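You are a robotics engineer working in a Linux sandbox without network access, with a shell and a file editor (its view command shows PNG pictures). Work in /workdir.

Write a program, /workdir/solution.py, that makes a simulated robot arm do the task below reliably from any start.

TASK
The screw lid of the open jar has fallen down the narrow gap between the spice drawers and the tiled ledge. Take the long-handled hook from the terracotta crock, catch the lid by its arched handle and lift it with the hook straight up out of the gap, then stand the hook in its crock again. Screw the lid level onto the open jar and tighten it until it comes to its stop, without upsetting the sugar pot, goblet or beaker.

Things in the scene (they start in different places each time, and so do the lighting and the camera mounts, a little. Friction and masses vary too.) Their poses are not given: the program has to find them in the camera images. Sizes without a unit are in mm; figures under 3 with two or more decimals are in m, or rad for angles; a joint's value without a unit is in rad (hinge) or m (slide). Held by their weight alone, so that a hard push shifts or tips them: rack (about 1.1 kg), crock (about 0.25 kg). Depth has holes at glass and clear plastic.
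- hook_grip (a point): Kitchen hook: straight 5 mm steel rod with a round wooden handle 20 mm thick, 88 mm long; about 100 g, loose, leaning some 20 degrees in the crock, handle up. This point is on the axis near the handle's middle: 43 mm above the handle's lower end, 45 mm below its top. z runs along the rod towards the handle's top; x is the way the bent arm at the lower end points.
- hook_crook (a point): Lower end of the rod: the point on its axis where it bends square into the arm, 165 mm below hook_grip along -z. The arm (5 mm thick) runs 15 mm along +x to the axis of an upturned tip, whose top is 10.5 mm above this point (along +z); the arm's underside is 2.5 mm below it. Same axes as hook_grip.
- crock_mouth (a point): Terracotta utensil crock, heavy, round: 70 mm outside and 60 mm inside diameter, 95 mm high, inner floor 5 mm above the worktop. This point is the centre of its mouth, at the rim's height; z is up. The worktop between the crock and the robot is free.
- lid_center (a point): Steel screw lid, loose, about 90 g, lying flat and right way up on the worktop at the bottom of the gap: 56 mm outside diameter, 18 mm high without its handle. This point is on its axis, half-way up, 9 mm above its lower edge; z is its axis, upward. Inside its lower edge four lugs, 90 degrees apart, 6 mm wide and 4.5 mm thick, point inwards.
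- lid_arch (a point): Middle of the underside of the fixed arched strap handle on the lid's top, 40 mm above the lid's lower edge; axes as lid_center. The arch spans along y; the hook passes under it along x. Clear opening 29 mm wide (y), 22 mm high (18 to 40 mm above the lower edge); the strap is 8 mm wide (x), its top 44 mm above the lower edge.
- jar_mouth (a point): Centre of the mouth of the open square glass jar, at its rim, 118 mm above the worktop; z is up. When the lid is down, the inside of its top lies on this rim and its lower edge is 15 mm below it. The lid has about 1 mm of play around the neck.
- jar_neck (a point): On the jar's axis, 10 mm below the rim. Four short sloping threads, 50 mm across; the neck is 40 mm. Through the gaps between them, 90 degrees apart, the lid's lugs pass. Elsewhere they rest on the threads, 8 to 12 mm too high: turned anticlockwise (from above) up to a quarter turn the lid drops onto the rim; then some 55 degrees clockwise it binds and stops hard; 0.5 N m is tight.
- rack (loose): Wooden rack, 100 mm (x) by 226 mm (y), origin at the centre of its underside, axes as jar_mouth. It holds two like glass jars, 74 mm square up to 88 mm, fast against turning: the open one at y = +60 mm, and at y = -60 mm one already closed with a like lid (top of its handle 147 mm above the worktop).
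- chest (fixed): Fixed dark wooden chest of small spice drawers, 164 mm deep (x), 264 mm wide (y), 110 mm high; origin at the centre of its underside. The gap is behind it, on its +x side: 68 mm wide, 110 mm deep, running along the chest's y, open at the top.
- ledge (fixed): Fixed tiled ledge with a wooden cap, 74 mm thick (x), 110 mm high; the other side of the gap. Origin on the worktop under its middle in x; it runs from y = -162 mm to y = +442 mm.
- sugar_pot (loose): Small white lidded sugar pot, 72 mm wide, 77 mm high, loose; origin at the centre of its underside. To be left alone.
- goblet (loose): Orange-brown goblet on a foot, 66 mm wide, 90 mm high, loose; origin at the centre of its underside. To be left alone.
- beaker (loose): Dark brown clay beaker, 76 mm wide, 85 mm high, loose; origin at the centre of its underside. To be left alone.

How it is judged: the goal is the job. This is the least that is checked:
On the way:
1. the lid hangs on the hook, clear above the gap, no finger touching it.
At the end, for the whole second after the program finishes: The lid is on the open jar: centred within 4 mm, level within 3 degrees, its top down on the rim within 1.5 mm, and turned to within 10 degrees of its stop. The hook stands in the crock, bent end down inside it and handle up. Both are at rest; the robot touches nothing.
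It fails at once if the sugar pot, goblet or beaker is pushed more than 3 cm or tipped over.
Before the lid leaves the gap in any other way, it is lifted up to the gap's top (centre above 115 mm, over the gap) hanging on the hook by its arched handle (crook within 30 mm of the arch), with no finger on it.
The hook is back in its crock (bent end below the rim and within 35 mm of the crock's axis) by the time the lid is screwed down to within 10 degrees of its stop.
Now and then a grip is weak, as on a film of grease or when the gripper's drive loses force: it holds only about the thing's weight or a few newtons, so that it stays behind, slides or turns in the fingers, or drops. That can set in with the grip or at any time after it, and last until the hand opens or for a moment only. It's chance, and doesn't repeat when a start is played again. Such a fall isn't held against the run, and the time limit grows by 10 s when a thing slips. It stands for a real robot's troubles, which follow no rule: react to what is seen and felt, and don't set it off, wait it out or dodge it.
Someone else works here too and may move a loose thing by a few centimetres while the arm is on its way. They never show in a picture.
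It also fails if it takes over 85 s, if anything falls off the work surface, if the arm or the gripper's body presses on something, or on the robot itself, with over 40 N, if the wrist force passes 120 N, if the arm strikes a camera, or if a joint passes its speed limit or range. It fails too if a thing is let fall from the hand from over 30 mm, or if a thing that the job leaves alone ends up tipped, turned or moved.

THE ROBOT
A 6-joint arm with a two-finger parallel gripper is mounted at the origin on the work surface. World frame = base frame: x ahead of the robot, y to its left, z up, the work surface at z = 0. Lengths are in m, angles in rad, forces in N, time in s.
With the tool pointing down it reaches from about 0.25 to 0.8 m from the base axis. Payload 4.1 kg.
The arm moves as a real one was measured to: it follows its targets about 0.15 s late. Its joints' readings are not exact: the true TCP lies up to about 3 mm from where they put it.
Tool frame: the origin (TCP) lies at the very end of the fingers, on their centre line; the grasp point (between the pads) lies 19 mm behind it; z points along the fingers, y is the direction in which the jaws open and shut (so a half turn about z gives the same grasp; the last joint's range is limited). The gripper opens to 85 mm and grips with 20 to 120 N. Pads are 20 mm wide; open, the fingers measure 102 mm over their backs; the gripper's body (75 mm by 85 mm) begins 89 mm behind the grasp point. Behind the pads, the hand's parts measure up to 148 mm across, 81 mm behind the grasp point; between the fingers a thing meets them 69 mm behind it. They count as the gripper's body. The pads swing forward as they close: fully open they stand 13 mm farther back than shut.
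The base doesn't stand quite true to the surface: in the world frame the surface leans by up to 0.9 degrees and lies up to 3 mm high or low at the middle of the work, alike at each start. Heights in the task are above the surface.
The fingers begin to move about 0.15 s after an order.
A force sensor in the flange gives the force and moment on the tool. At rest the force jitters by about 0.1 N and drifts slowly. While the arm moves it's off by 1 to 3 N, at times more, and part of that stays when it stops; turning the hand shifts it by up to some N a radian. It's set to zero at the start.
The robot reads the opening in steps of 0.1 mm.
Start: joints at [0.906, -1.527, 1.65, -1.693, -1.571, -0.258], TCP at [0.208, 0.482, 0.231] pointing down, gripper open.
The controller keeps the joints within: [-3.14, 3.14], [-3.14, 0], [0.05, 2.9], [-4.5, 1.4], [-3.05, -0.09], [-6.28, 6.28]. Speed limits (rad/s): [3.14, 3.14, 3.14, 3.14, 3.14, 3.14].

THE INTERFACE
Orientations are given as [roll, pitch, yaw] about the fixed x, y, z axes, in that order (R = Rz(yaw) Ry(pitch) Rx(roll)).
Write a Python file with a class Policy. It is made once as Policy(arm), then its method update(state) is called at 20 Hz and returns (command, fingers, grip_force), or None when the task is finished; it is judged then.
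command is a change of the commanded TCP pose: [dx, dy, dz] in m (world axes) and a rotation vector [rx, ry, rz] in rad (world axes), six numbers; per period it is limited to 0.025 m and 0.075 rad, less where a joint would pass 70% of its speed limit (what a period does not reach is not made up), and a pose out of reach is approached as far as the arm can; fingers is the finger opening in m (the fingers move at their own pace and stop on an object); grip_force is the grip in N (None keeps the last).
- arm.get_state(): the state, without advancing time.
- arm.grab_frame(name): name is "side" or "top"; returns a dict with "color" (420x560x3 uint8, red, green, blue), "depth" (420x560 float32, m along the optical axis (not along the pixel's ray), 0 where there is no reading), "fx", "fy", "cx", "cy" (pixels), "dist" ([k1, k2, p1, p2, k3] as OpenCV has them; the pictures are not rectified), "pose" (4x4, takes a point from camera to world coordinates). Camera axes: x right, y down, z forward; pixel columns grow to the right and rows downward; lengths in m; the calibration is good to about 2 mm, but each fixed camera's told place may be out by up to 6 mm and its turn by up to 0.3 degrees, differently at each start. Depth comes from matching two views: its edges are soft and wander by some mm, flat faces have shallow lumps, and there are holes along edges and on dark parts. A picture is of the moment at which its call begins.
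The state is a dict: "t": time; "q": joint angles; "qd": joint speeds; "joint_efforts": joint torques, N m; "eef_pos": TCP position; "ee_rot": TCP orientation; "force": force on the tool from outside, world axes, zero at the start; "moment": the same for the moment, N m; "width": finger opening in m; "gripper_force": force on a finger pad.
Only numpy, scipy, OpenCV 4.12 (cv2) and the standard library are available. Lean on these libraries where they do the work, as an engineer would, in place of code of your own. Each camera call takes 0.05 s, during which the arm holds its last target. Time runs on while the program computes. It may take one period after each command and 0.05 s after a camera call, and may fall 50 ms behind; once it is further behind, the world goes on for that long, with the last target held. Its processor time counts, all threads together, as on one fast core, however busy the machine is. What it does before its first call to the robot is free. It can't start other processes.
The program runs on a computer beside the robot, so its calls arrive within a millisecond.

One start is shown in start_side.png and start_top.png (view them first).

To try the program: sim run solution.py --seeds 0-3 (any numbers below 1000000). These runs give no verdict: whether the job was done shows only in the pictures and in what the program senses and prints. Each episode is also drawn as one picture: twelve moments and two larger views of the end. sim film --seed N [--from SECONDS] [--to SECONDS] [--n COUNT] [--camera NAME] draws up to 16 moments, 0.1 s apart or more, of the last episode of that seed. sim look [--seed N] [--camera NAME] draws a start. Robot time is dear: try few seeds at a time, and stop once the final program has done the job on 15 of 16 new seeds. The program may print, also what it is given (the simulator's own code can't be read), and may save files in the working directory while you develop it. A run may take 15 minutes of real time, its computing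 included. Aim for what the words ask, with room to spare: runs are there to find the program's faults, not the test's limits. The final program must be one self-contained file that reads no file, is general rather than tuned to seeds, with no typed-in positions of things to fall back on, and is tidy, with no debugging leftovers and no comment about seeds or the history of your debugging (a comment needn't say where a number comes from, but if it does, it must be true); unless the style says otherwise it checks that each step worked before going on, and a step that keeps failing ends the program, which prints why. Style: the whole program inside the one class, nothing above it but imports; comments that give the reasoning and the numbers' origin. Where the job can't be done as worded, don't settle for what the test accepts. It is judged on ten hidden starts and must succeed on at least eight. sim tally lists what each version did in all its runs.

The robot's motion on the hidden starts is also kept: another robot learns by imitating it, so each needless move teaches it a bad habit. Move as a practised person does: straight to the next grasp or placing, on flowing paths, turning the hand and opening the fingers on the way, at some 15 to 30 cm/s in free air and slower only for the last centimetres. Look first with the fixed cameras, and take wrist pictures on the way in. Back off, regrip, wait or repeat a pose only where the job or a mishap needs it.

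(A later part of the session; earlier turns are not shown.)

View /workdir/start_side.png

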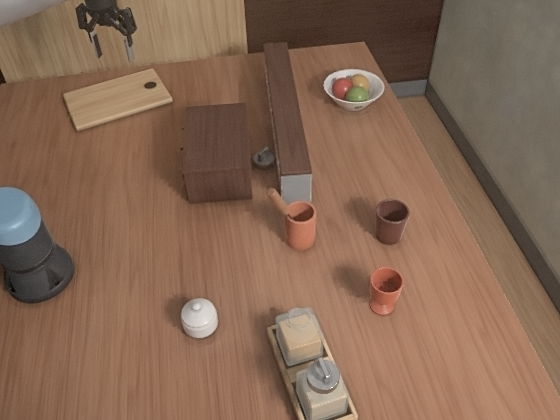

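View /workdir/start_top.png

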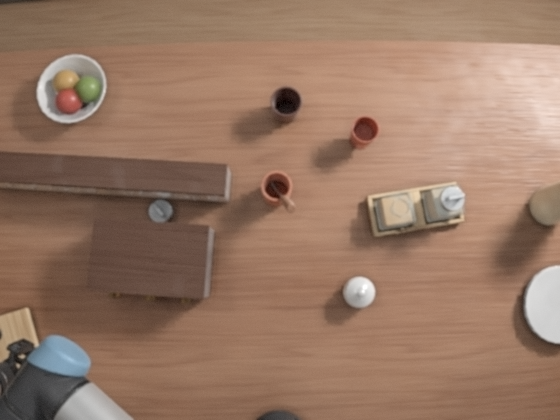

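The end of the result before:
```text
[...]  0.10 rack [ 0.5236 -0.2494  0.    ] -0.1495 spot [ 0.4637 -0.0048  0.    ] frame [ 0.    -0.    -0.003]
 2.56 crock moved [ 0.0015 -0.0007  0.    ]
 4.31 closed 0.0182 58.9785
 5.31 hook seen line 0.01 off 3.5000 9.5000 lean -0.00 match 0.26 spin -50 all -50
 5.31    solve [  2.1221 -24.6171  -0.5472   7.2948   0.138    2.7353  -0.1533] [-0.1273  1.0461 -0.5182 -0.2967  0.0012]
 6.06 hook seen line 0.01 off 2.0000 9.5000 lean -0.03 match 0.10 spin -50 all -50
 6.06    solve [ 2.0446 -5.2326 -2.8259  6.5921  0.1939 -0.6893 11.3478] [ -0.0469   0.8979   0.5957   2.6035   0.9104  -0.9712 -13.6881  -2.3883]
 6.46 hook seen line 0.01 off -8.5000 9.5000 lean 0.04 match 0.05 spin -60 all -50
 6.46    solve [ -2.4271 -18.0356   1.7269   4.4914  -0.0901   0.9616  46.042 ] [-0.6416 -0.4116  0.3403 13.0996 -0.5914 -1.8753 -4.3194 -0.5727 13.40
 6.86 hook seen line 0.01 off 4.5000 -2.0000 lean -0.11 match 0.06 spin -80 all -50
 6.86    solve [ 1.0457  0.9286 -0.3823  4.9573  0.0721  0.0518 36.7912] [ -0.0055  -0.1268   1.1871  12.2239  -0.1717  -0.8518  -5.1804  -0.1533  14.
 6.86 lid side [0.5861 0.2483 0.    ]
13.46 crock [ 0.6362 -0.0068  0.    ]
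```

```bash
cd /workdir; sim film --seed 4 --from 3.5 --to 6.5 --n 12; python3 tb.py 4 3.7 6 ; python3 fr.py 4
```

View /workdir/o.png

```text
picture: /workdir/pics/part_0_4.png
3.71 [580.61 -15.95 160.73] [  8.81   1.67 -22.34] 10.0 [ 0.00  0.00  0.00] [ 0.00  0.00  0.00] 50.0 0.0
3.76 [583.29 -15.44 153.84] [  7.05   1.32 -17.76] 10.0 [-0.09  0.34 -0.56] [ 0.01  0.01  0.01] 50.0 0.0
3.81 [585.56 -15.00 147.93] [  5.09   0.94 -12.61] 10.0 [-0.20 -0.88 -0.71] [-0.01  0.00  0.01] 50.0 0.0
3.86 [587.42 -14.68 143.24] [ 3.23  0.61 -7.93] 10.0 [-0.04 -0.44 -0.94] [-0.01  0.00  0.01] 50.0 0.0
3.91 [588.68 -14.39 139.77] [ 1.98  0.32 -4.46] 10.0 [-0.27 -0.34 -1.67] [ 0.00  0.00  0.00] 50.0 0.0
3.96 [589.51 -14.21 137.61] [ 1.14  0.15 -2.30] 10.0 [-0.34 -0.59 -0.96] [-0.01  0.01  0.00] 50.0 0.0
4.01 [590.01 -14.14 136.51] [ 0.64  0.07 -1.20] 10.0 [-0.26 -0.59 -0.77] [-0.01  0.00  0.01] 50.0 0.0
4.06 [590.29 -14.10 135.87] [ 0.36  0.04 -0.56] 10.0 [-0.14 -0.15 -0.64] [-0.01  0.00  0.01] 44.0 0.0
4.11 [590.46 -14.07 135.59] [ 0.20  0.01 -0.27] 10.0 [-0.35 -0.54 -0.41] [-0.00  0.00  0.00] 36.5 0.0
4.16 [590.55 -14.06 135.45] [ 0.10 -0.00 -0.13] 10.0 [-0.45 -0.54 -0.34] [-0.01 -0.00  0.01] 29.1 0.0
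4.21 [590.60 -14.04 135.38] [ 0.06 -0.02 -0.07] 10.0 [-0.16 -0.88 -0.27] [-0.08  0.01 -0.02] 21.6 0.0
4.26 [590.69 -14.11 135.46] [-0.04  0.05 -0.15] 10.0 [-1.28 -1.57  1.50] [-0.38  0.07 -0.14] 18.2 59.0
4.31 [590.72 -14.21 135.50] [-0.13  0.14  0.71] 10.0 [-1.57 -1.53  1.80] [-0.31  0.10 -0.11] 18.2 59.0
4.36 [590.71 -14.22 135.49] [-0.30  0.11  3.37] 10.0 [-1.25 -1.38  1.64] [-0.29  0.10 -0.11] 18.2 59.0
4.41 [590.63 -14.18 135.59] [-0.52  0.01  7.61] 10.0 [-0.43  0.04  0.03] [ 0.16  0.03  0.08] 18.2 59.1
4.46 [590.47 -14.11 136.19] [-0.77 -0.14 12.89] 10.0 [ 0.14 -0.48 -2.47] [-0.01  0.07  0.01] 18.2 59.0
4.51 [590.25 -14.08 137.86] [-1.04 -0.26 18.47] 10.0 [ 0.61 -0.26 -2.78] [-0.03  0.09  0.01] 19.5 14.3
4.56 [590.04 -14.11 141.00] [-1.42 -0.35 23.73] 10.0 [-0.02  0.47 -2.82] [-0.01  0.05  0.01] 19.8 6.0
4.61 [589.76 -14.17 145.58] [-1.78 -0.42 28.45] 10.0 [ 0.38 -0.37 -2.20] [-0.02  0.08  0.01] 19.8 5.6
4.66 [589.41 -14.28 151.53] [-2.12 -0.44 32.41] 10.0 [ 1.13 -0.08 -2.54] [-0.01  0.06  0.02] 19.8 5.0
4.71 [588.99 -14.38 158.72] [-2.40 -0.47 35.44] 10.0 [ 0.59 -0.35 -2.06] [ 0.01  0.05  0.02] 19.8 4.3
4.76 [588.50 -14.52 166.96] [-2.62 -0.47 37.42] 10.0 [ 0.50 -1.01 -1.26] [ 0.02  0.05  0.02] 19.8 3.6
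4.81 [588.00 -14.67 176.05] [-2.80 -0.45 38.24] 10.0 [ 1.03 -0.93 -0.48] [ 0.05 -0.25  0.01] 18.9 2.6
4.86 [587.44 -14.83 185.69] [-2.89 -0.42 37.89] 10.0 [ 0.64  0.28  0.03] [-0.00  0.01  0.02] 7.5 0.0
4.91 [586.81 -14.99 195.53] [-2.84 -0.38 36.45] 10.0 [ 0.18 -0.47 -1.50] [ 0.00 -0.01  0.02] 0.4 0.0
4.96 [586.20 -15.13 205.35] [-2.23 -0.25 34.32] 10.0 [-0.71 -0.36 -0.85] [-0.01 -0.01  0.02] 0.0 0.0
5.01 [585.56 -15.27 214.81] [-0.54  0.07 32.02] 10.0 [-0.67  0.04 -1.11] [ 0.01  0.00  0.01] 0.0 0.0
5.06 [585.01 -15.38 223.70] [  2.08   0.54  29.55] 10.0 [-0.78  0.46 -1.51] [-0.01  0.05  0.01] 0.0 0.0
5.11 [584.84 -15.33 231.95] [  5.25   1.01  26.77] 10.0 [-1.15 -0.23 -1.66] [-0.01  0.08  0.01] 0.0 0.0
5.16 [585.36 -15.29 239.60] [  8.55   1.63  23.44] 10.0 [-0.80 -0.15 -1.14] [-0.01  0.08  0.01] 0.0 0.0
5.21 [586.71 -15.11 246.51] [ 11.63   2.23  20.43] 10.0 [-0.61 -0.49 -1.25] [-0.01  0.05  0.01] 0.0 0.0
5.26 [588.95 -14.77 252.74] [ 14.20   2.74  18.45] 10.0 [-0.36 -1.19 -0.43] [-0.01  0.02  0.01] 0.0 0.0
5.31 [594.12 -38.91 257.54] [ 15.97   3.88  17.46] 10.0 [-1.07 -0.32 -0.53] [ 0.00 -0.02 -0.00] 0.0 0.0
5.41 [601.38 -37.75 266.18] [ 16.65  10.03  16.76] 10.0 [ 0.10 -0.46 -0.21] [ 0.02 -0.27 -0.01] 0.0 0.0
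5.46 [604.16 -36.93 269.00] [ 17.35  15.42  17.89] 10.0 [-2.02 -1.59 -1.32] [-0.06 -0.02 -0.01] 0.0 0.0
5.51 [607.97 -35.03 272.81] [ 15.78  20.68  17.12] 10.1 [-1.23 -1.06 -1.11] [-0.10 -0.13 -0.03] 0.0 0.0
5.56 [612.92 -31.57 277.70] [ 12.03  25.55  14.57] 10.3 [ 0.81 -0.76 -0.05] [-0.04 -0.43 -0.04] 0.0 0.0
5.61 [617.32 -26.62 282.14] [  7.71  30.00  11.68] 10.7 [ 1.50 -1.12  0.77] [-0.03 -0.55 -0.02] 0.0 0.0
5.66 [620.57 -20.36 285.71] [  3.35  34.11   8.80] 11.2 [ 0.98 -0.09  0.60] [-0.01 -0.61 -0.03] 0.0 0.0
5.71 [622.66 -12.94 288.51] [-1.08 37.89  5.76] 11.9 [ 1.51 -1.42  1.92] [ 0.00 -0.68 -0.02] 0.0 0.0
5.76 [623.61  -4.44 290.56] [-5.09 41.42  2.99] 12.7 [ 1.99 -1.42  1.42] [ 0.00 -0.72 -0.02] 0.0 0.0
5.81 [ 623.41    5.08  291.80] [-8.16 44.69  0.99] 13.6 [ 1.88 -1.38  1.83] [ 0.01 -0.74 -0.02] 0.0 0.0
5.86 [ 622.11   15.52  292.43] [-10.27  47.68  -0.45] 14.6 [ 0.70 -2.00  0.60] [ 0.02 -0.73 -0.01] 0.0 0.0
5.91 [ 619.97   26.82  292.38] [-11.68  50.29  -1.23] 15.7 [ 0.28 -1.67  0.44] [ 0.02 -0.69 -0.02] 0.0 0.0
5.96 [ 617.27   38.90  292.03] [-12.61  52.47  -1.74] 16.8 [ 0.41 -1.63  0.31] [ 0.02 -0.68 -0.01] 0.0 0.0
```

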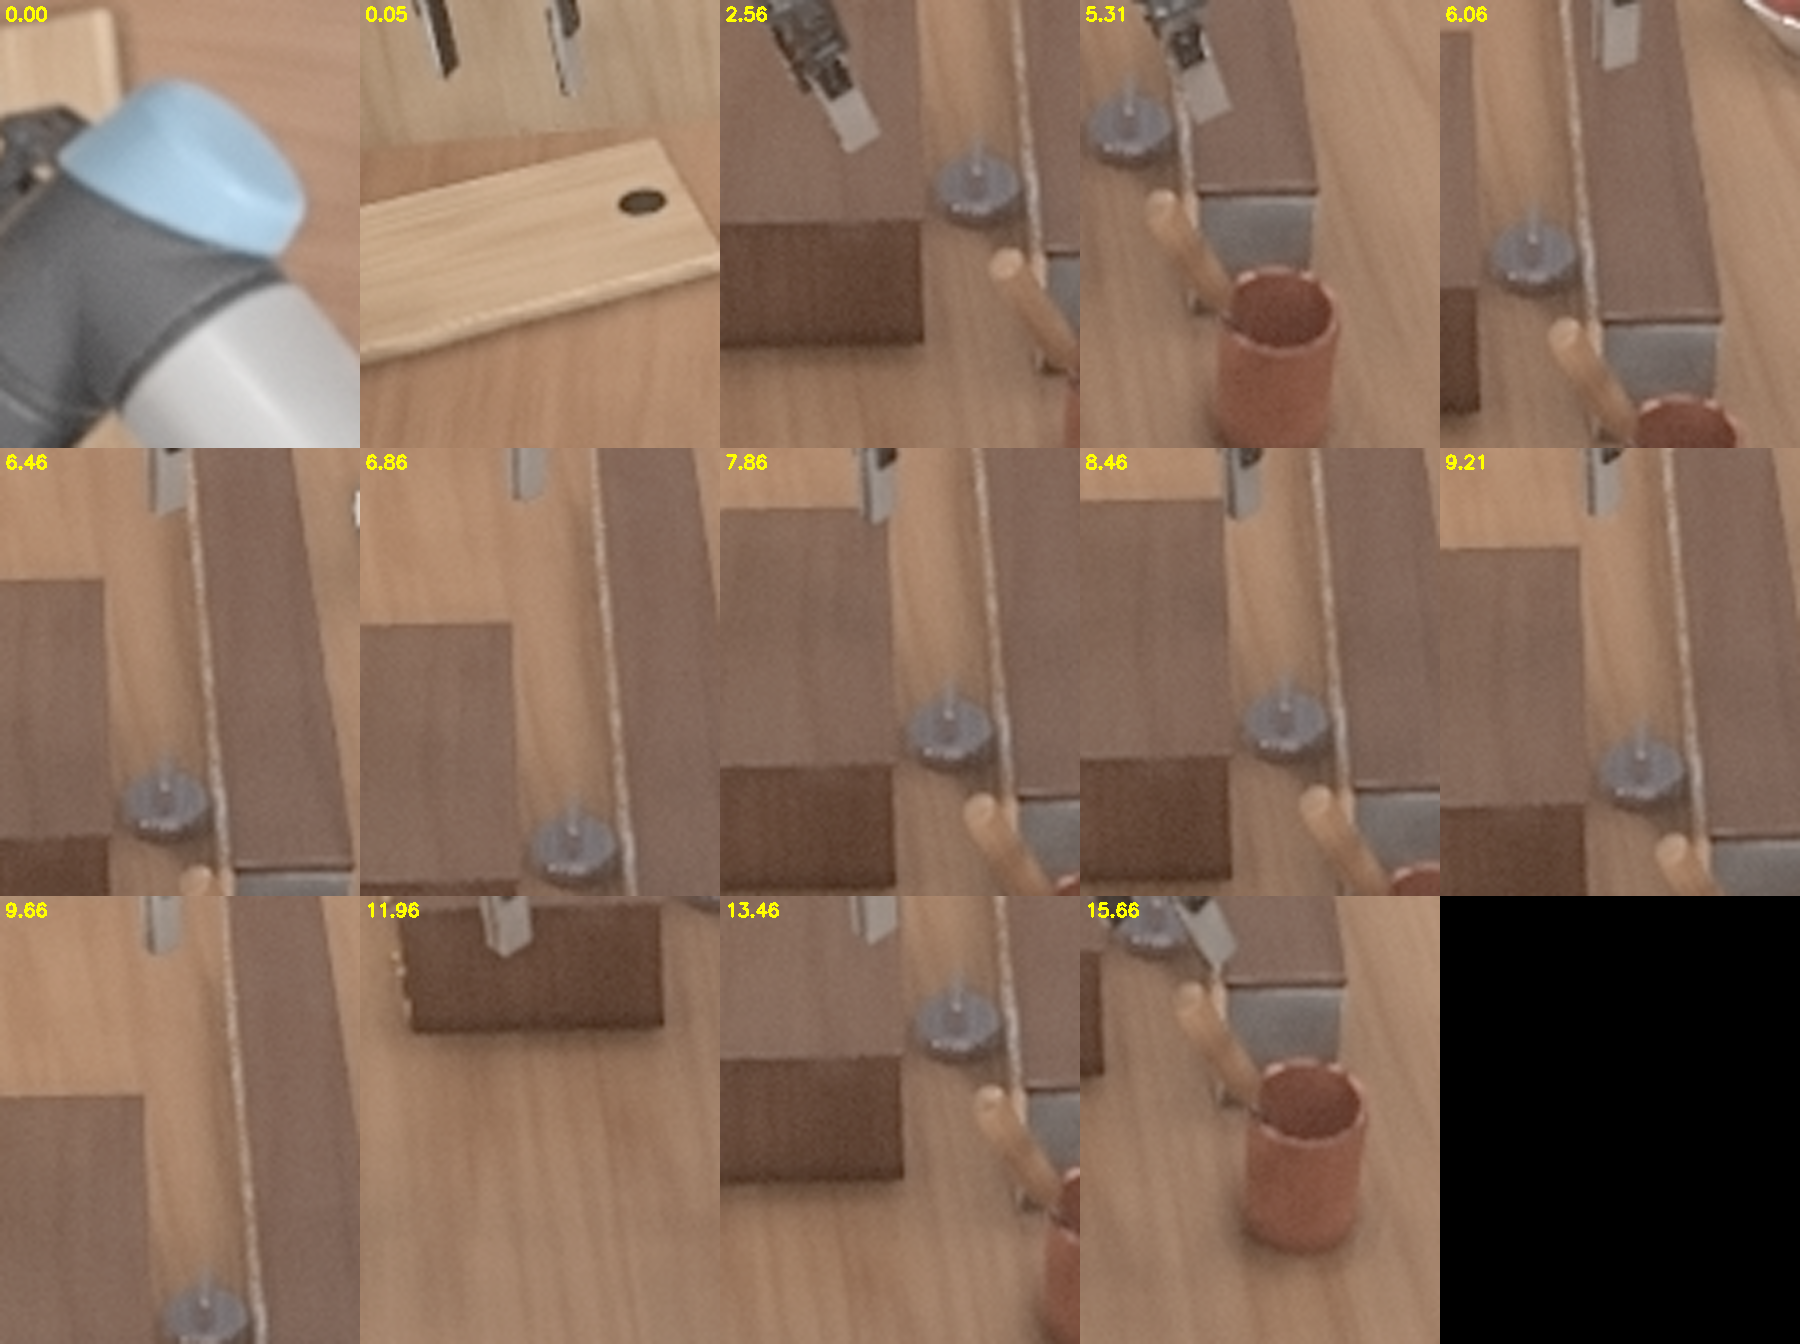

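```bash
cd /workdir; python3 fr.py 1 2 99; cp o.png o1.png; python3 pl.py 3 19.5 29
```

View /workdir/o1.png

View /workdir/p.png

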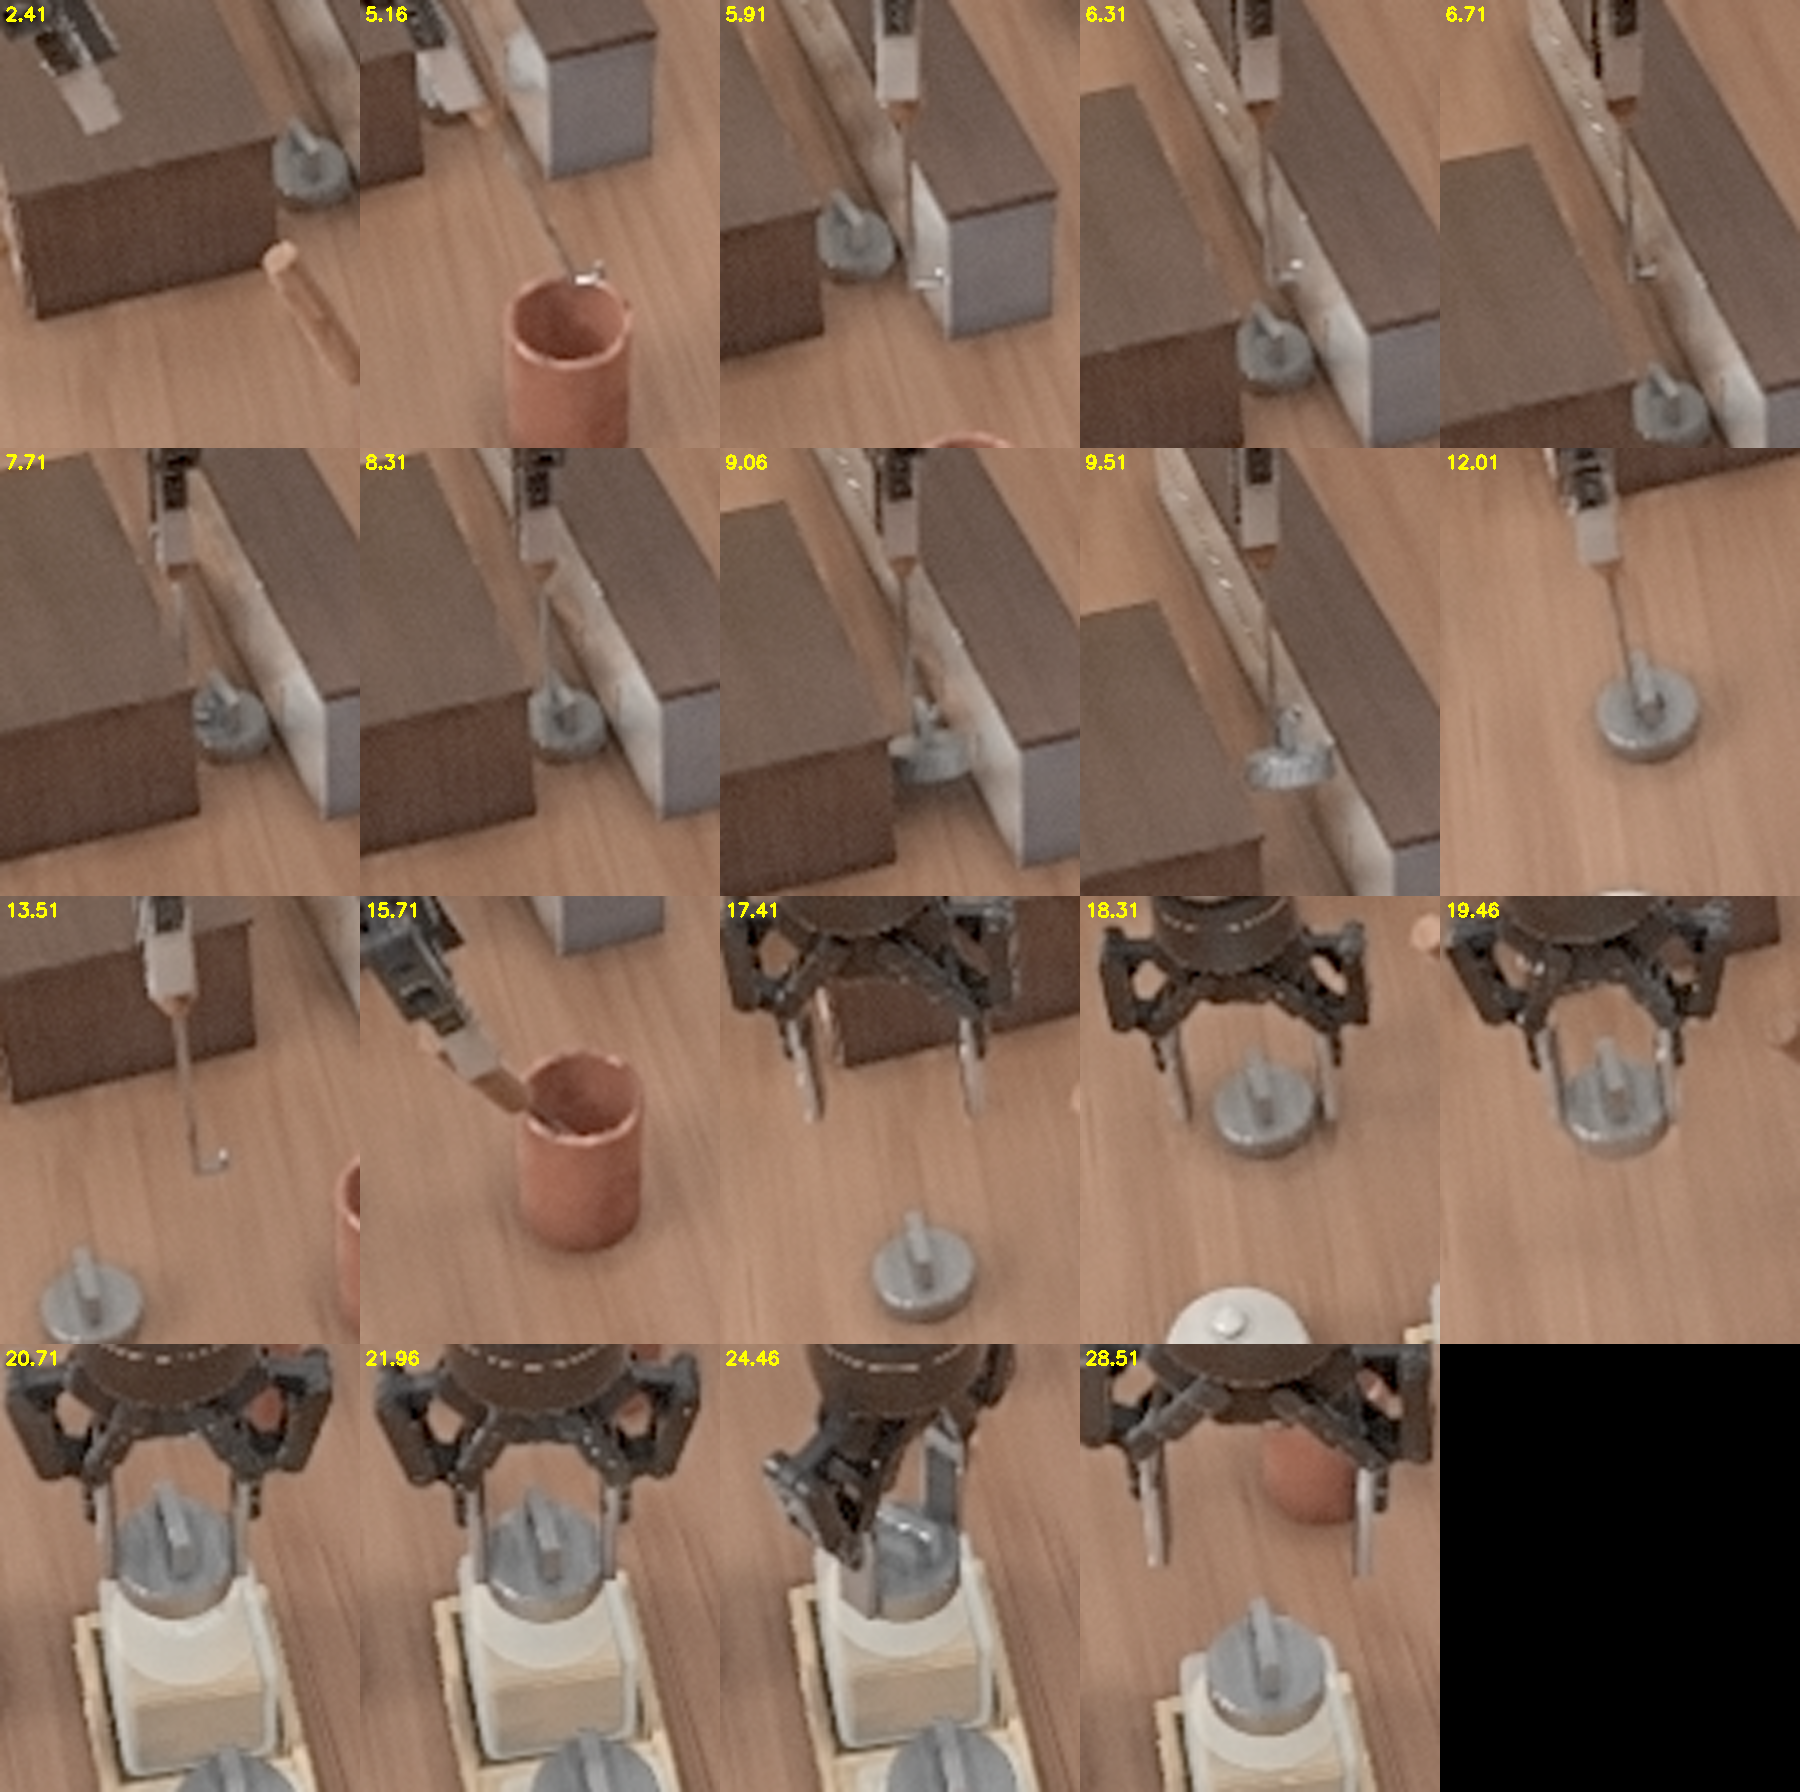

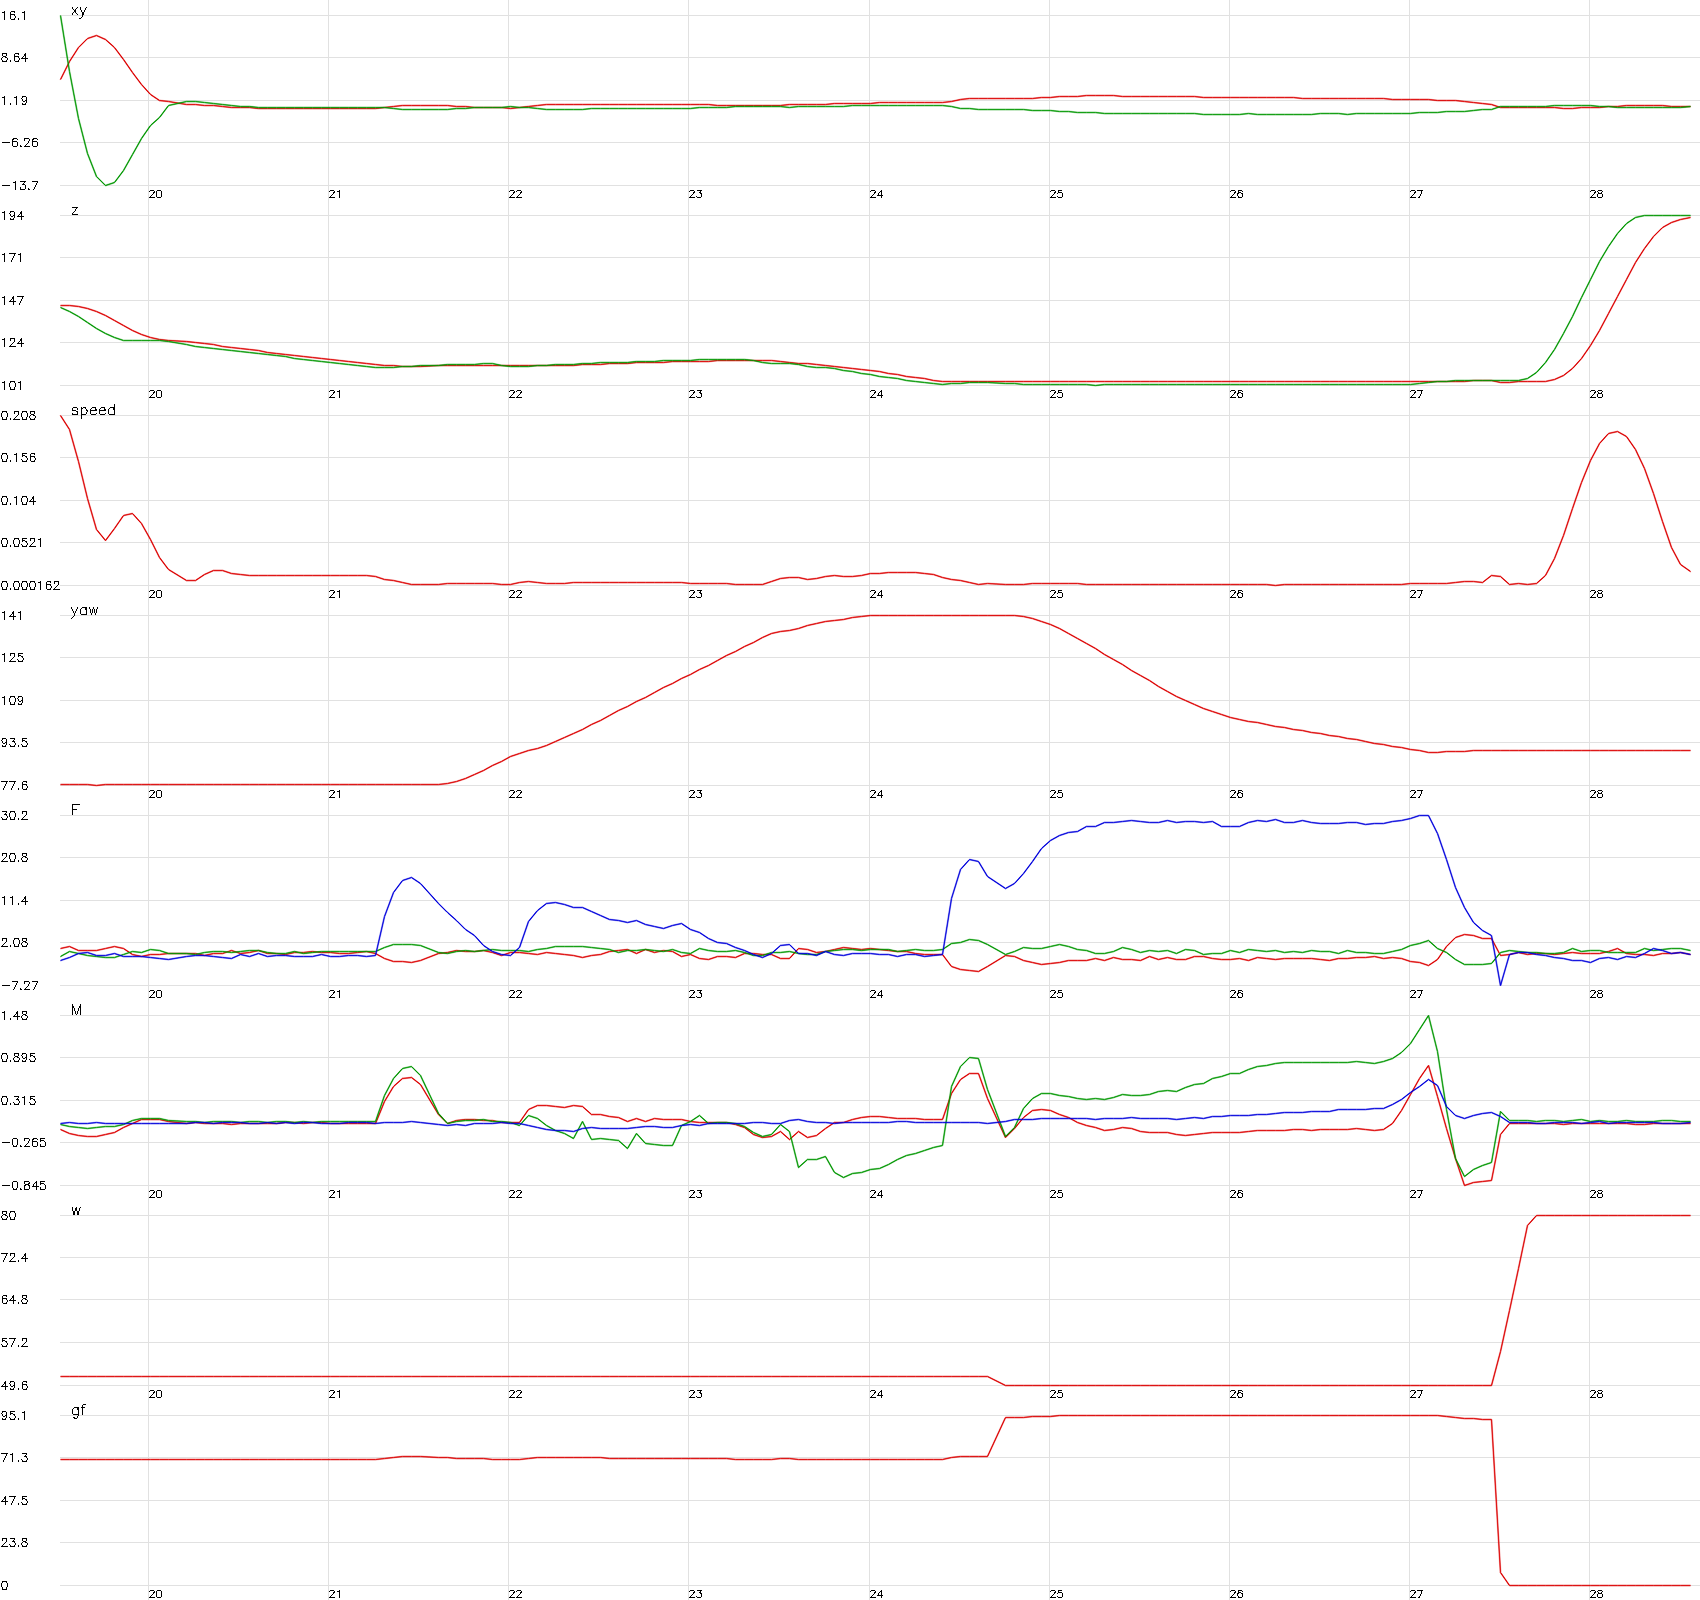

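```bash
cd /workdir; cat > v.py <<'E'
from off import *
P.note=lambda *a:0
ims=[]
for k in range(8):
    p=P(Arm(load(k)));p.survey();out=[]
    for n in('top','side'):
        v=p.look(n);c=p.gap_middle-.116*p.gap_across;yaw=p.heading(p.gap_across);g=np.zeros(2)
        for reach in(4,2,1.5):
            X,Y=p.ray(yaw),p.ray(yaw+np.pi/2)
            S=np.array([c+a*.082*X+b*.132*Y+.11*p.UP for a in(-1,1) for b in(-1,1)])
            pts,N=p.contour(v,S);loc=(pts-c)@np.c_[X,Y]
            keep=(abs(loc[:,0])<.075)|(abs(loc[:,1])<.125);pts,N,loc=pts[keep][::2],N[keep][::2],loc[keep][::2]
            off=p.edge_offsets(v,pts,N,reach);uv=p.project(v,pts)
            sides=[loc[:,0]>.0815,loc[:,0]<-.0815,loc[:,1]>.1315,loc[:,1]<-.1315]
            st,_=p.fit_edges(v,pts,N,[*np.eye(3)[:2],np.cross(p.UP,pts-c)],reach);c=c+np.r_[st[:2],0];yaw+=st[2]
        print(k,n,c[:2]*1e3,'%.2f'%np.degrees(yaw),np.array([np.median(off[s]) for s in sides]).round(2),np.array([np.std(off[s]) for s in sides]).round(2));out.append(c)
        u=uv.mean(0).astype(int)-75;im=cv2.resize(v.color[u[1]:u[1]+150,u[0]:u[0]+150,::-1],None,fx=3,fy=3,interpolation=cv2.INTER_CUBIC)
        for x,q in zip((uv+off[:,None]*N-u+.5)*3-.5,cm(off[None],-1.5,1.5)[0]): cv2.circle(im,tuple(x.round().astype(int).tolist()),1,q.tolist(),-1)
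        ims.append(im)
    print('    lid side - top',((p.fit_lid_top(v,p.lid,p.lid_yaw)-out[1])-(p.lid-out[0]))[:2]*1e3, 'reg',(out[1]-out[0])[:2]*1e3)
cv2.imwrite('o.png',np.vstack([np.hstack(ims[i:i+4]) for i in(0,4,8,12)]))
E
python3 v.py
```

View /workdir/o.png

```text
0 top [461.5965 242.7691] -6.84 [-0.06 -0.07 -0.1  -0.2 ] [0.51 0.65 0.3  0.31]
0 side [458.3675 242.9982] -6.61 [-0.15 -0.24  0.18  0.2 ] [0.47 0.47 0.14 0.38]
    lid side - top [ 0.0618 -2.9256] reg [-3.229  0.229]
1 top [445.6501 291.5292] 6.16 [0.88 0.57 1.17 1.31] [0.27 0.94 0.08 0.48]
1 side [450.7954 293.6057] 5.88 [-0.19 -0.23 -0.16 -0.18] [0.41 0.68 0.11 0.26]
    lid side - top [  1.4117 -15.3745] reg [5.1453 2.0765]
2 top [450.0876 242.8882] -5.84 [ 0.1   0.06  0.28 -0.77] [0.38 0.48 0.15 0.65]
2 side [446.3554 246.1016] -5.70 [-0.24 -0.28  0.01  0.01] [0.56 0.35 0.15 0.31]
    lid side - top [-0.3076 -2.643 ] reg [-3.7322  3.2134]
3 top [436.7162 231.5069] 0.98 [0.34 0.42 0.82 0.76] [0.38 0.47 0.52 0.23]
3 side [434.03   239.3265] 0.94 [-0.03 -0.01  0.2   0.22] [0.32 0.46 0.17 0.19]
    lid side - top [-1.4417 -5.6943] reg [-2.6862  7.8195]
4 top [469.2821 258.3858] -6.00 [0.31 0.14 0.28 0.14] [0.37 0.73 0.25 0.46]
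4 side [468.4704 255.3233] -5.60 [-0.39 -0.36 -0.13 -0.17] [0.62 0.2  0.17 0.35]
    lid side - top [-0.6908  0.2395] reg [-0.8117 -3.0626]
5 top [465.7246 284.6388] -3.18 [-0.19 -0.24 -0.3  -0.29] [0.45 0.52 0.53 0.27]
5 side [464.9503 285.0348] -2.88 [-0.36 -0.1   0.18  0.14] [0.5  0.23 0.13 0.18]
    lid side - top [ 2.1641 -3.9111] reg [-0.7743  0.396 ]
6 top [454.136  248.7954] -1.81 [ 0.25  0.47 -0.15 -0.04] [0.42 0.45 0.45 0.14]
6 side [459.2749 250.4426] -2.22 [ 0.24  0.08  0.1  -0.  ] [0.55 0.41 0.14 0.56]
    lid side - top [-1.2266  0.4251] reg [5.1388 1.6473]
7 top [456.1961 291.9278] -3.53 [-0.01  0.25 -0.58 -0.25] [0.48 0.66 0.62 0.28]
7 side [456.443  290.8656] -3.40 [-0.22 -0.3   0.13  0.13] [0.42 0.59 0.15 0.43]
    lid side - top [-0.3169 -2.6501] reg [ 0.2468 -1.0622]
```

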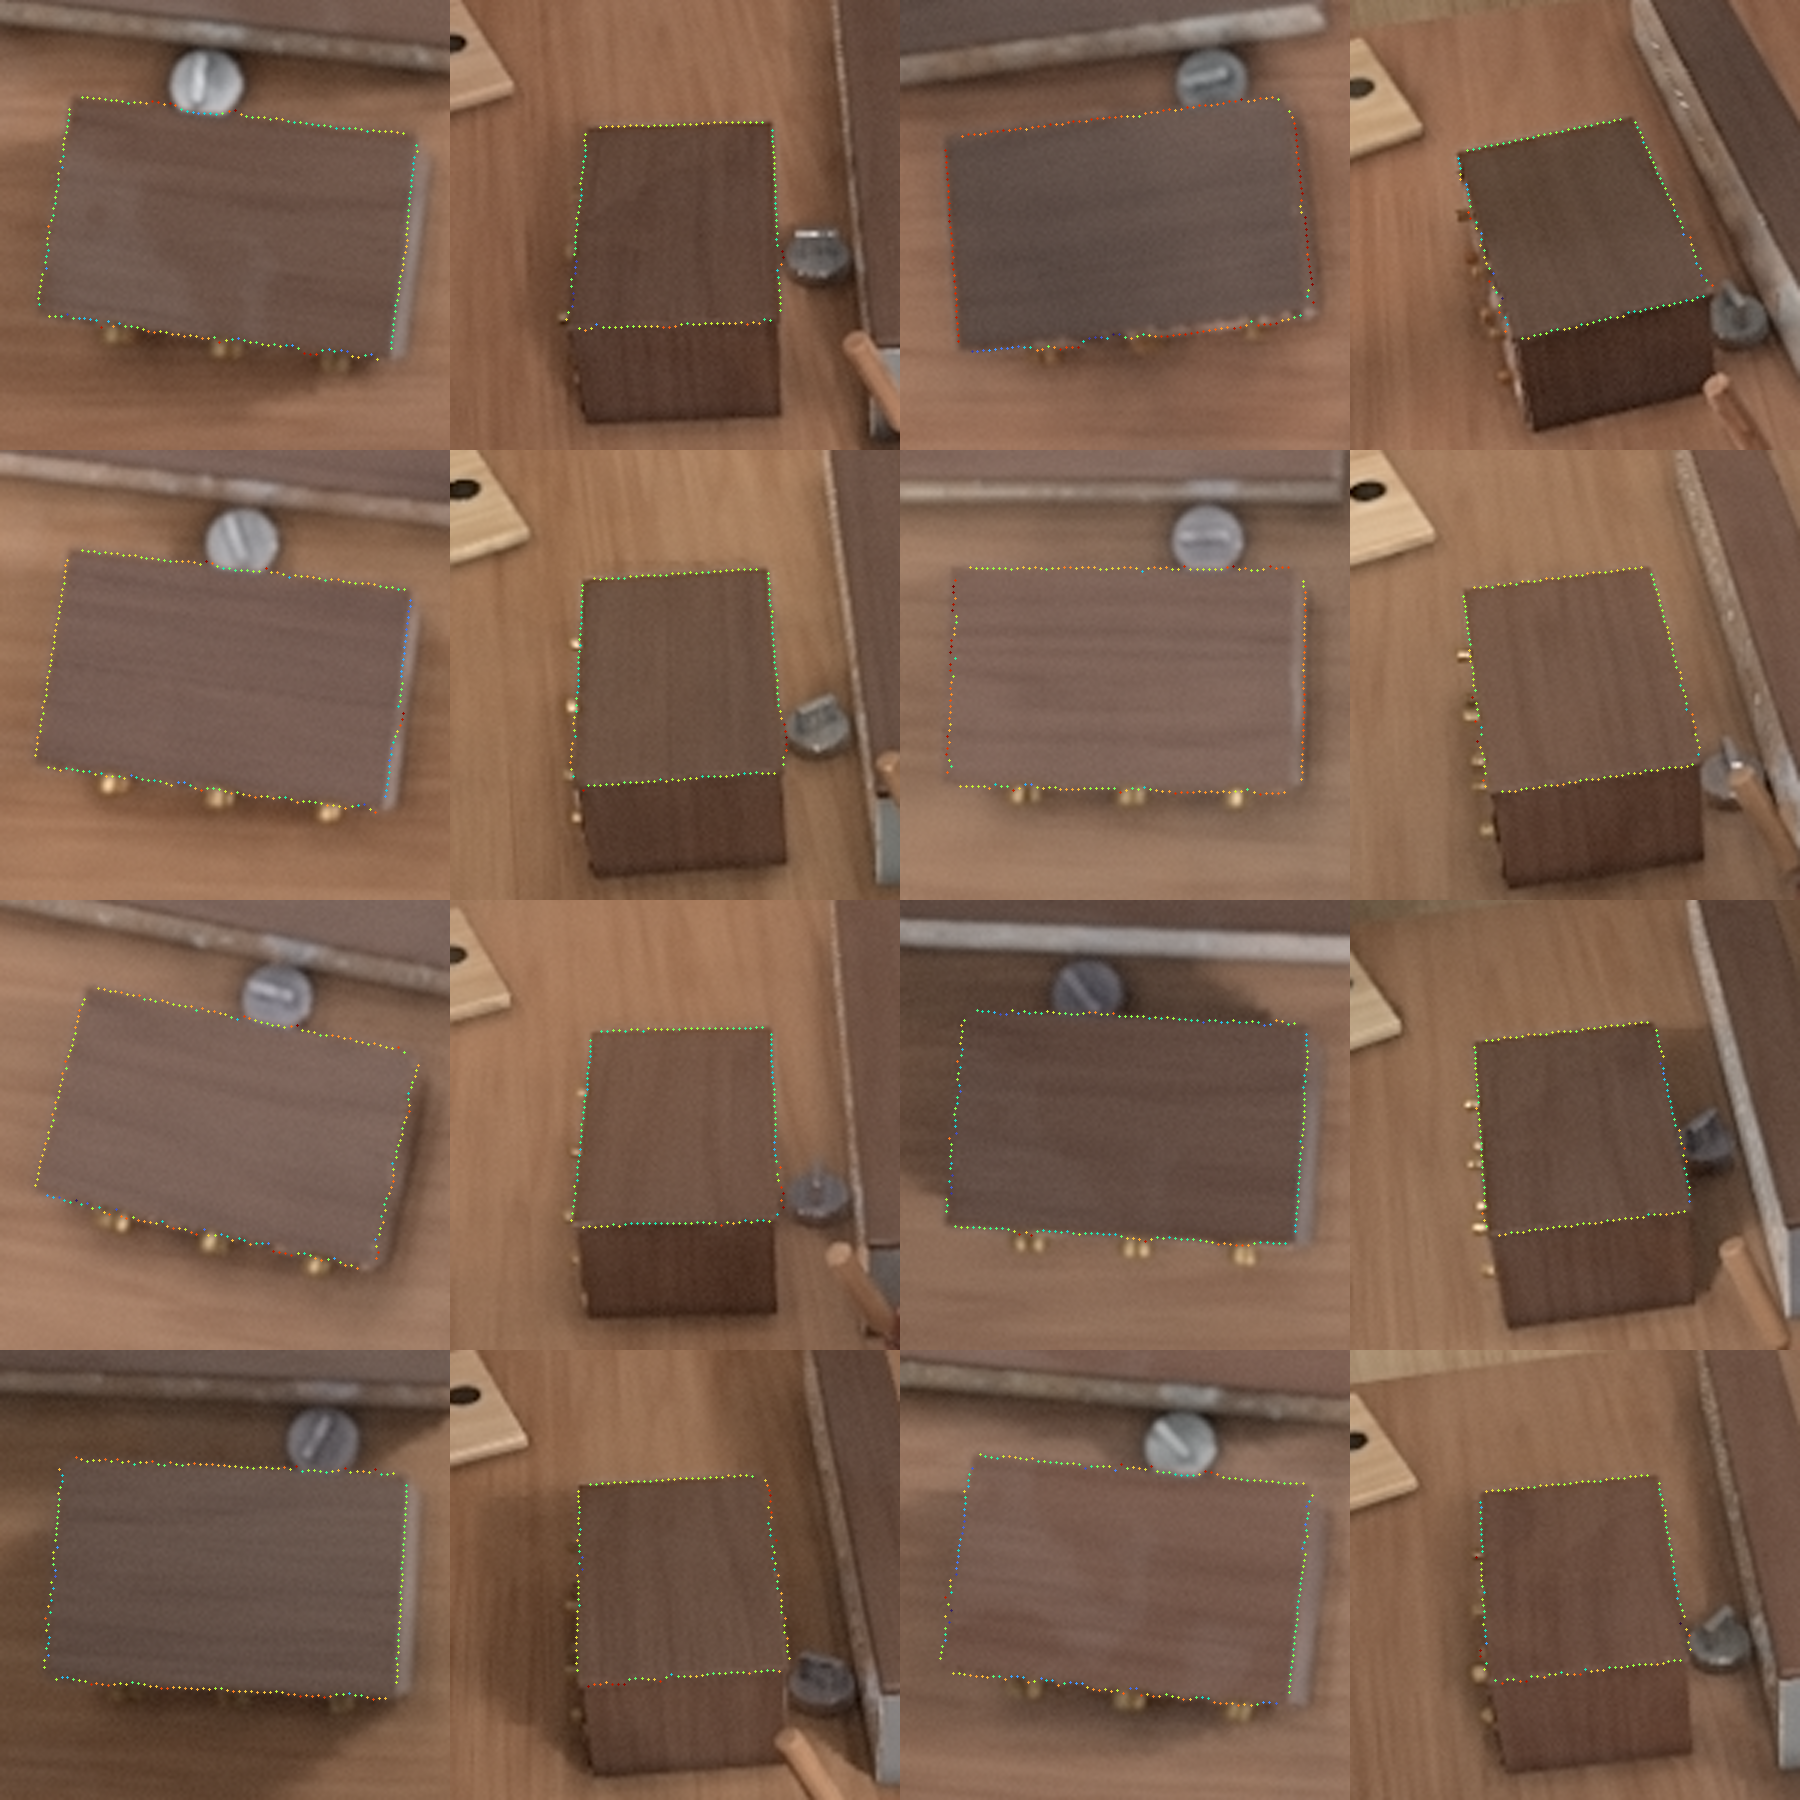

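```bash
cd /workdir; python3 - <<'E'
from ed import *
rep("""        self.find_gap(top)
""","""        self.find_gap(top, side)
""")
sub('find_gap','''
    def find_gap(self, top, side):
        faces = self.blobs(top, (abs(self.cloud(top)[..., 2] - self.WALL) < 0.008) & top.solid)
        boxes = []
        for _, face in zip(range(2), faces):
            corners = cv2.boxPoints(cv2.minAreaRect(face[:, :2].astype(np.float32)))
            short, long = sorted(np.diff(corners[:3], axis=0), key=np.linalg.norm)
            boxes.append((np.linalg.norm(short), np.r_[corners.mean(axis=0), 0.0], self.heading(long) + np.pi / 2))
        (_, ledge, yaw), (_, guess, _) = sorted(boxes, key=lambda box: box[0])
        yaw += np.pi * ((ledge - guess) @ self.ray(yaw) < 0)
        from_top, _ = self.fit_chest(top, guess, yaw)
        chest, yaw = self.fit_chest(side, guess, yaw)
        self.note("chest", chest, chest - from_top)
        self.shift_camera(top, chest - from_top)
        self.gap_across, self.gap_along = self.ray(yaw), self.ray(yaw + np.pi / 2)
        self.gap_middle = chest + (0.082 + 0.034) * self.gap_across

    def fit_chest(self, view, centre, yaw):
        for reach in (5.0, 2.0, 1.5):
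            face = np.array([centre + x * self.ray(yaw) + y * self.ray(yaw + np.pi / 2) + self.WALL * self.UP
                             for x in (-0.082, 0.082) for y in (-0.132, 0.132)])
            points, normals = (part[::3] for part in self.contour(view, face))
            step, _ = self.fit_edges(view, points, normals, [*np.eye(3)[:2], np.cross(self.UP, points - centre)], reach)
            centre, yaw = centre + np.r_[step[:2], 0.0], yaw + step[2]
        return centre, yaw

    def shift_camera(self, view, shift):
        view.camera.pose[:3, 3] += shift
        view.xyz = None
''')
rep("""            view.camera.pose[:3, 3] += self.crock - crock
            view.xyz = None
""","""            self.shift_camera(view, self.crock - crock)
""")
E
cat > v.py <<'E'
from off import *
P.note=lambda *a:0
def fit2(p,v,c,yaw,mode):
    for reach in(2.5,1.5,1.5):
        arch=np.array([x*p.ray(yaw)+y*p.ray(yaw+np.pi/2)+z*p.UP for x in(-.004,.004) for y in(-.0185,.0185) for z in(.018,.044)])+c
        pts,N=p.contour(v,c+p.cylinder(.028,.018 if mode!=1 else 0,.018)[(32 if mode!=1 else 0):]);k=p.in_sight(v,pts)&(p.outside(v,arch,p.project(v,pts))>2);pts,N=pts[k],N[k]
        if mode==2:
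            a,n=p.contour(v,arch);k=(p.outside(v,c+p.cylinder(.028,0,.018),p.project(v,a))>1)&p.in_sight(v,a);pts,N=np.r_[pts,a[k]],np.r_[N,n[k]]
        st,q=p.fit_edges(v,pts,N,np.eye(3)[:2],reach);c=c+np.r_[st,0]
    return c,q
for k in range(8):
    p=P(Arm(load(k)));p.survey();v=p.look('side');c=p.fit_lid_top(v,p.lid)
    print(k,(c-p.lid)[:2]*1e3,(p.fit_lid_top(v,p.lid,p.lid_yaw)-p.lid)[:2]*1e3,*[((x-p.lid)[:2].round(4)*1e3,round(float(q),2)) for x,q in(fit2(p,v,c,p.lid_yaw,m) for m in(0,1,2))])
# hook sightings, replayed
from scipy.spatial.transform import Rotation as Rot
from types import SimpleNamespace as NS
for k in(0,1):
    d=pickle.load(open('data/e1_%02d.pkl'%k,'rb'));F=d['frames']
    p=P(Arm(dict(state=F[0][1],top=[F[0][2]],side=[F[1][2]])));p.survey()
    side=[x for x in F if x[0]=='side'];p.sense(side[-18][1]);p.HOLD=.146
    p.held=NS(crook=np.array([0,0,.146]),axis=-p.UP,spin=0.,zero=p.R.inv().apply(-p.axis*[1,1,0]),scores=0,sightings=[],rest=(p.p,p.R,p.crook))
    for n,s,f in side[-16:]:
        p.arm=Arm(dict(state=s,side=[f]));p.sight_hook(p.look('side'))
    L=d['log'];t=np.array([s['t'] for s in L]);V=np.gradient([s['eef_pos'] for s in L],t,axis=0)
    for (n,s,f),(v,right,foot,head) in zip(side[-16:],p.held.sightings):
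        c=p.crook_at(v);vel=V[np.argmin(abs(t-s['t']))]
        print('%.2f'%s['t'],(foot-p.project(v,c)).round(2),'px per 10ms',(p.project(v,c+vel*.01)-p.project(v,c)).round(2))
    print(p.held.crook,p.held.axis,p.frame_p,np.degrees(p.held.spin))
E
python3 v.py
```

```text
0 [0.8907 1.1934] [-0.0216 -2.9391] (array([0.6, 0.5]), 0.82) (array([ 5.8, 21.9]), 0.72) (array([-0.1, -0.9]), 0.94)
1 [-5.644  -1.9724] [-0.6209 -9.9868] (array([-5.2, -1.9]), 0.96) (array([-2.8,  0.4]), 0.71) (array([-2.9, -3.4]), 0.81)
2 [-0.0468 -0.585 ] [-0.3677 -2.6953] (array([-0.6, -1.1]), 0.89) (array([3.8, 9.5]), 0.74) (array([-0.8, -0.3]), 0.87)
3 [ 0.6798 -0.4014] [-0.841  -0.6932] (array([ 0.5, -0.2]), 0.89) (array([0.1, 1.1]), 0.86) (array([-0.4, -0.2]), 0.75)
4 [-0.1295  0.6309] [-0.4564  0.3293] (array([-0.6,  0.4]), 0.93) (array([-0.1,  2.4]), 0.87) (array([-0.5,  0.1]), 0.93)
5 [1.6915 3.9154] [ 2.4083 -3.1846] (array([3.3, 8. ]), 0.87) (array([-0.1,  4. ]), 0.57) (array([1.4, 2.5]), 0.71)
6 [-0.192   1.9957] [-1.3982  0.6662] (array([-0.8,  1.5]), 0.92) (array([-0.4,  4.1]), 0.75) (array([-0.7,  2.1]), 0.94)
7 [-0.7601  1.855 ] [ 0.3803 -2.6717] (array([1.4, 0.6]), 0.77) (array([2.1, 4.2]), 0.76) (array([0.6, 1. ]), 0.91)
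7.61 [-2.69 -4.48] px per 10ms [ 0.17 -0.31]
7.96 [ -2.04 -11.5 ] px per 10ms [ 0.23 -0.43]
8.31 [-1.13 -3.34] px per 10ms [ 0.15 -0.29]
8.66 [0.62 0.02] px per 10ms [ 0.02 -0.04]
9.26 [1.63 0.29] px per 10ms [-0.42 -0.56]
9.56 [-0.59  0.74] px per 10ms [-0.53 -0.7 ]
9.86 [0.59 0.17] px per 10ms [-0.33 -0.43]
10.16 [0.42 0.54] px per 10ms [-0.05 -0.07]
10.46 [0.1  0.02] px per 10ms [-0. -0.]
11.96 [ 1.34 -0.06] px per 10ms [ 0. -0.]
13.46 [0.63 1.73] px per 10ms [-0.  0.]
14.96 [-0.84 -0.48] px per 10ms [-0. -0.]
16.46 [1.47 0.31] px per 10ms [ 0. -0.]
17.96 [ 1.46 -0.18] px per 10ms [ 0. -0.]
19.46 [-0.22  1.28] px per 10ms [ 0. -0.]
20.96 [-0.4   0.42] px per 10ms [-0.  0.]
[0.0001 0.0004 0.1393] [ 0.0341  0.     -0.9994] [-0.0011 -0.0055  0.0018] 0.0
7.95 [0.04 0.12] px per 10ms [-0.04 -0.43]
8.30 [ 0.6  -9.88] px per 10ms [-0.06 -0.6 ]
8.65 [ 0.69 -3.6 ] px per 10ms [-0.04 -0.4 ]
9.00 [-0.19 -2.92] px per 10ms [-0.01 -0.06]
9.60 [-0.31 -2.99] px per 10ms [-0.45 -0.47]
9.90 [-0.26  0.65] px per 10ms [-0.56 -0.59]
10.20 [0.76 0.92] px per 10ms [-0.35 -0.36]
10.50 [0.86 0.69] px per 10ms [-0.06 -0.06]
10.80 [1.45 1.08] px per 10ms [-0. -0.]
12.30 [ 1.2  -3.71] px per 10ms [0. 0.]
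13.80 [ 1.09 -0.02] px per 10ms [-0. -0.]
15.30 [ 1.32 -0.09] px per 10ms [-0.  0.]
16.80 [-1.99  0.54] px per 10ms [-0.  0.]
18.30 [-2.29  0.05] px per 10ms [0. 0.]
19.80 [-2.82  0.57] px per 10ms [-0. -0.]
21.30 [0.48 0.88] px per 10ms [-0. -0.]
[0.0009 0.0011 0.1489] [-0.0154  0.     -0.9999] [ 0.0014 -0.0031 -0.0064] 0.0
```

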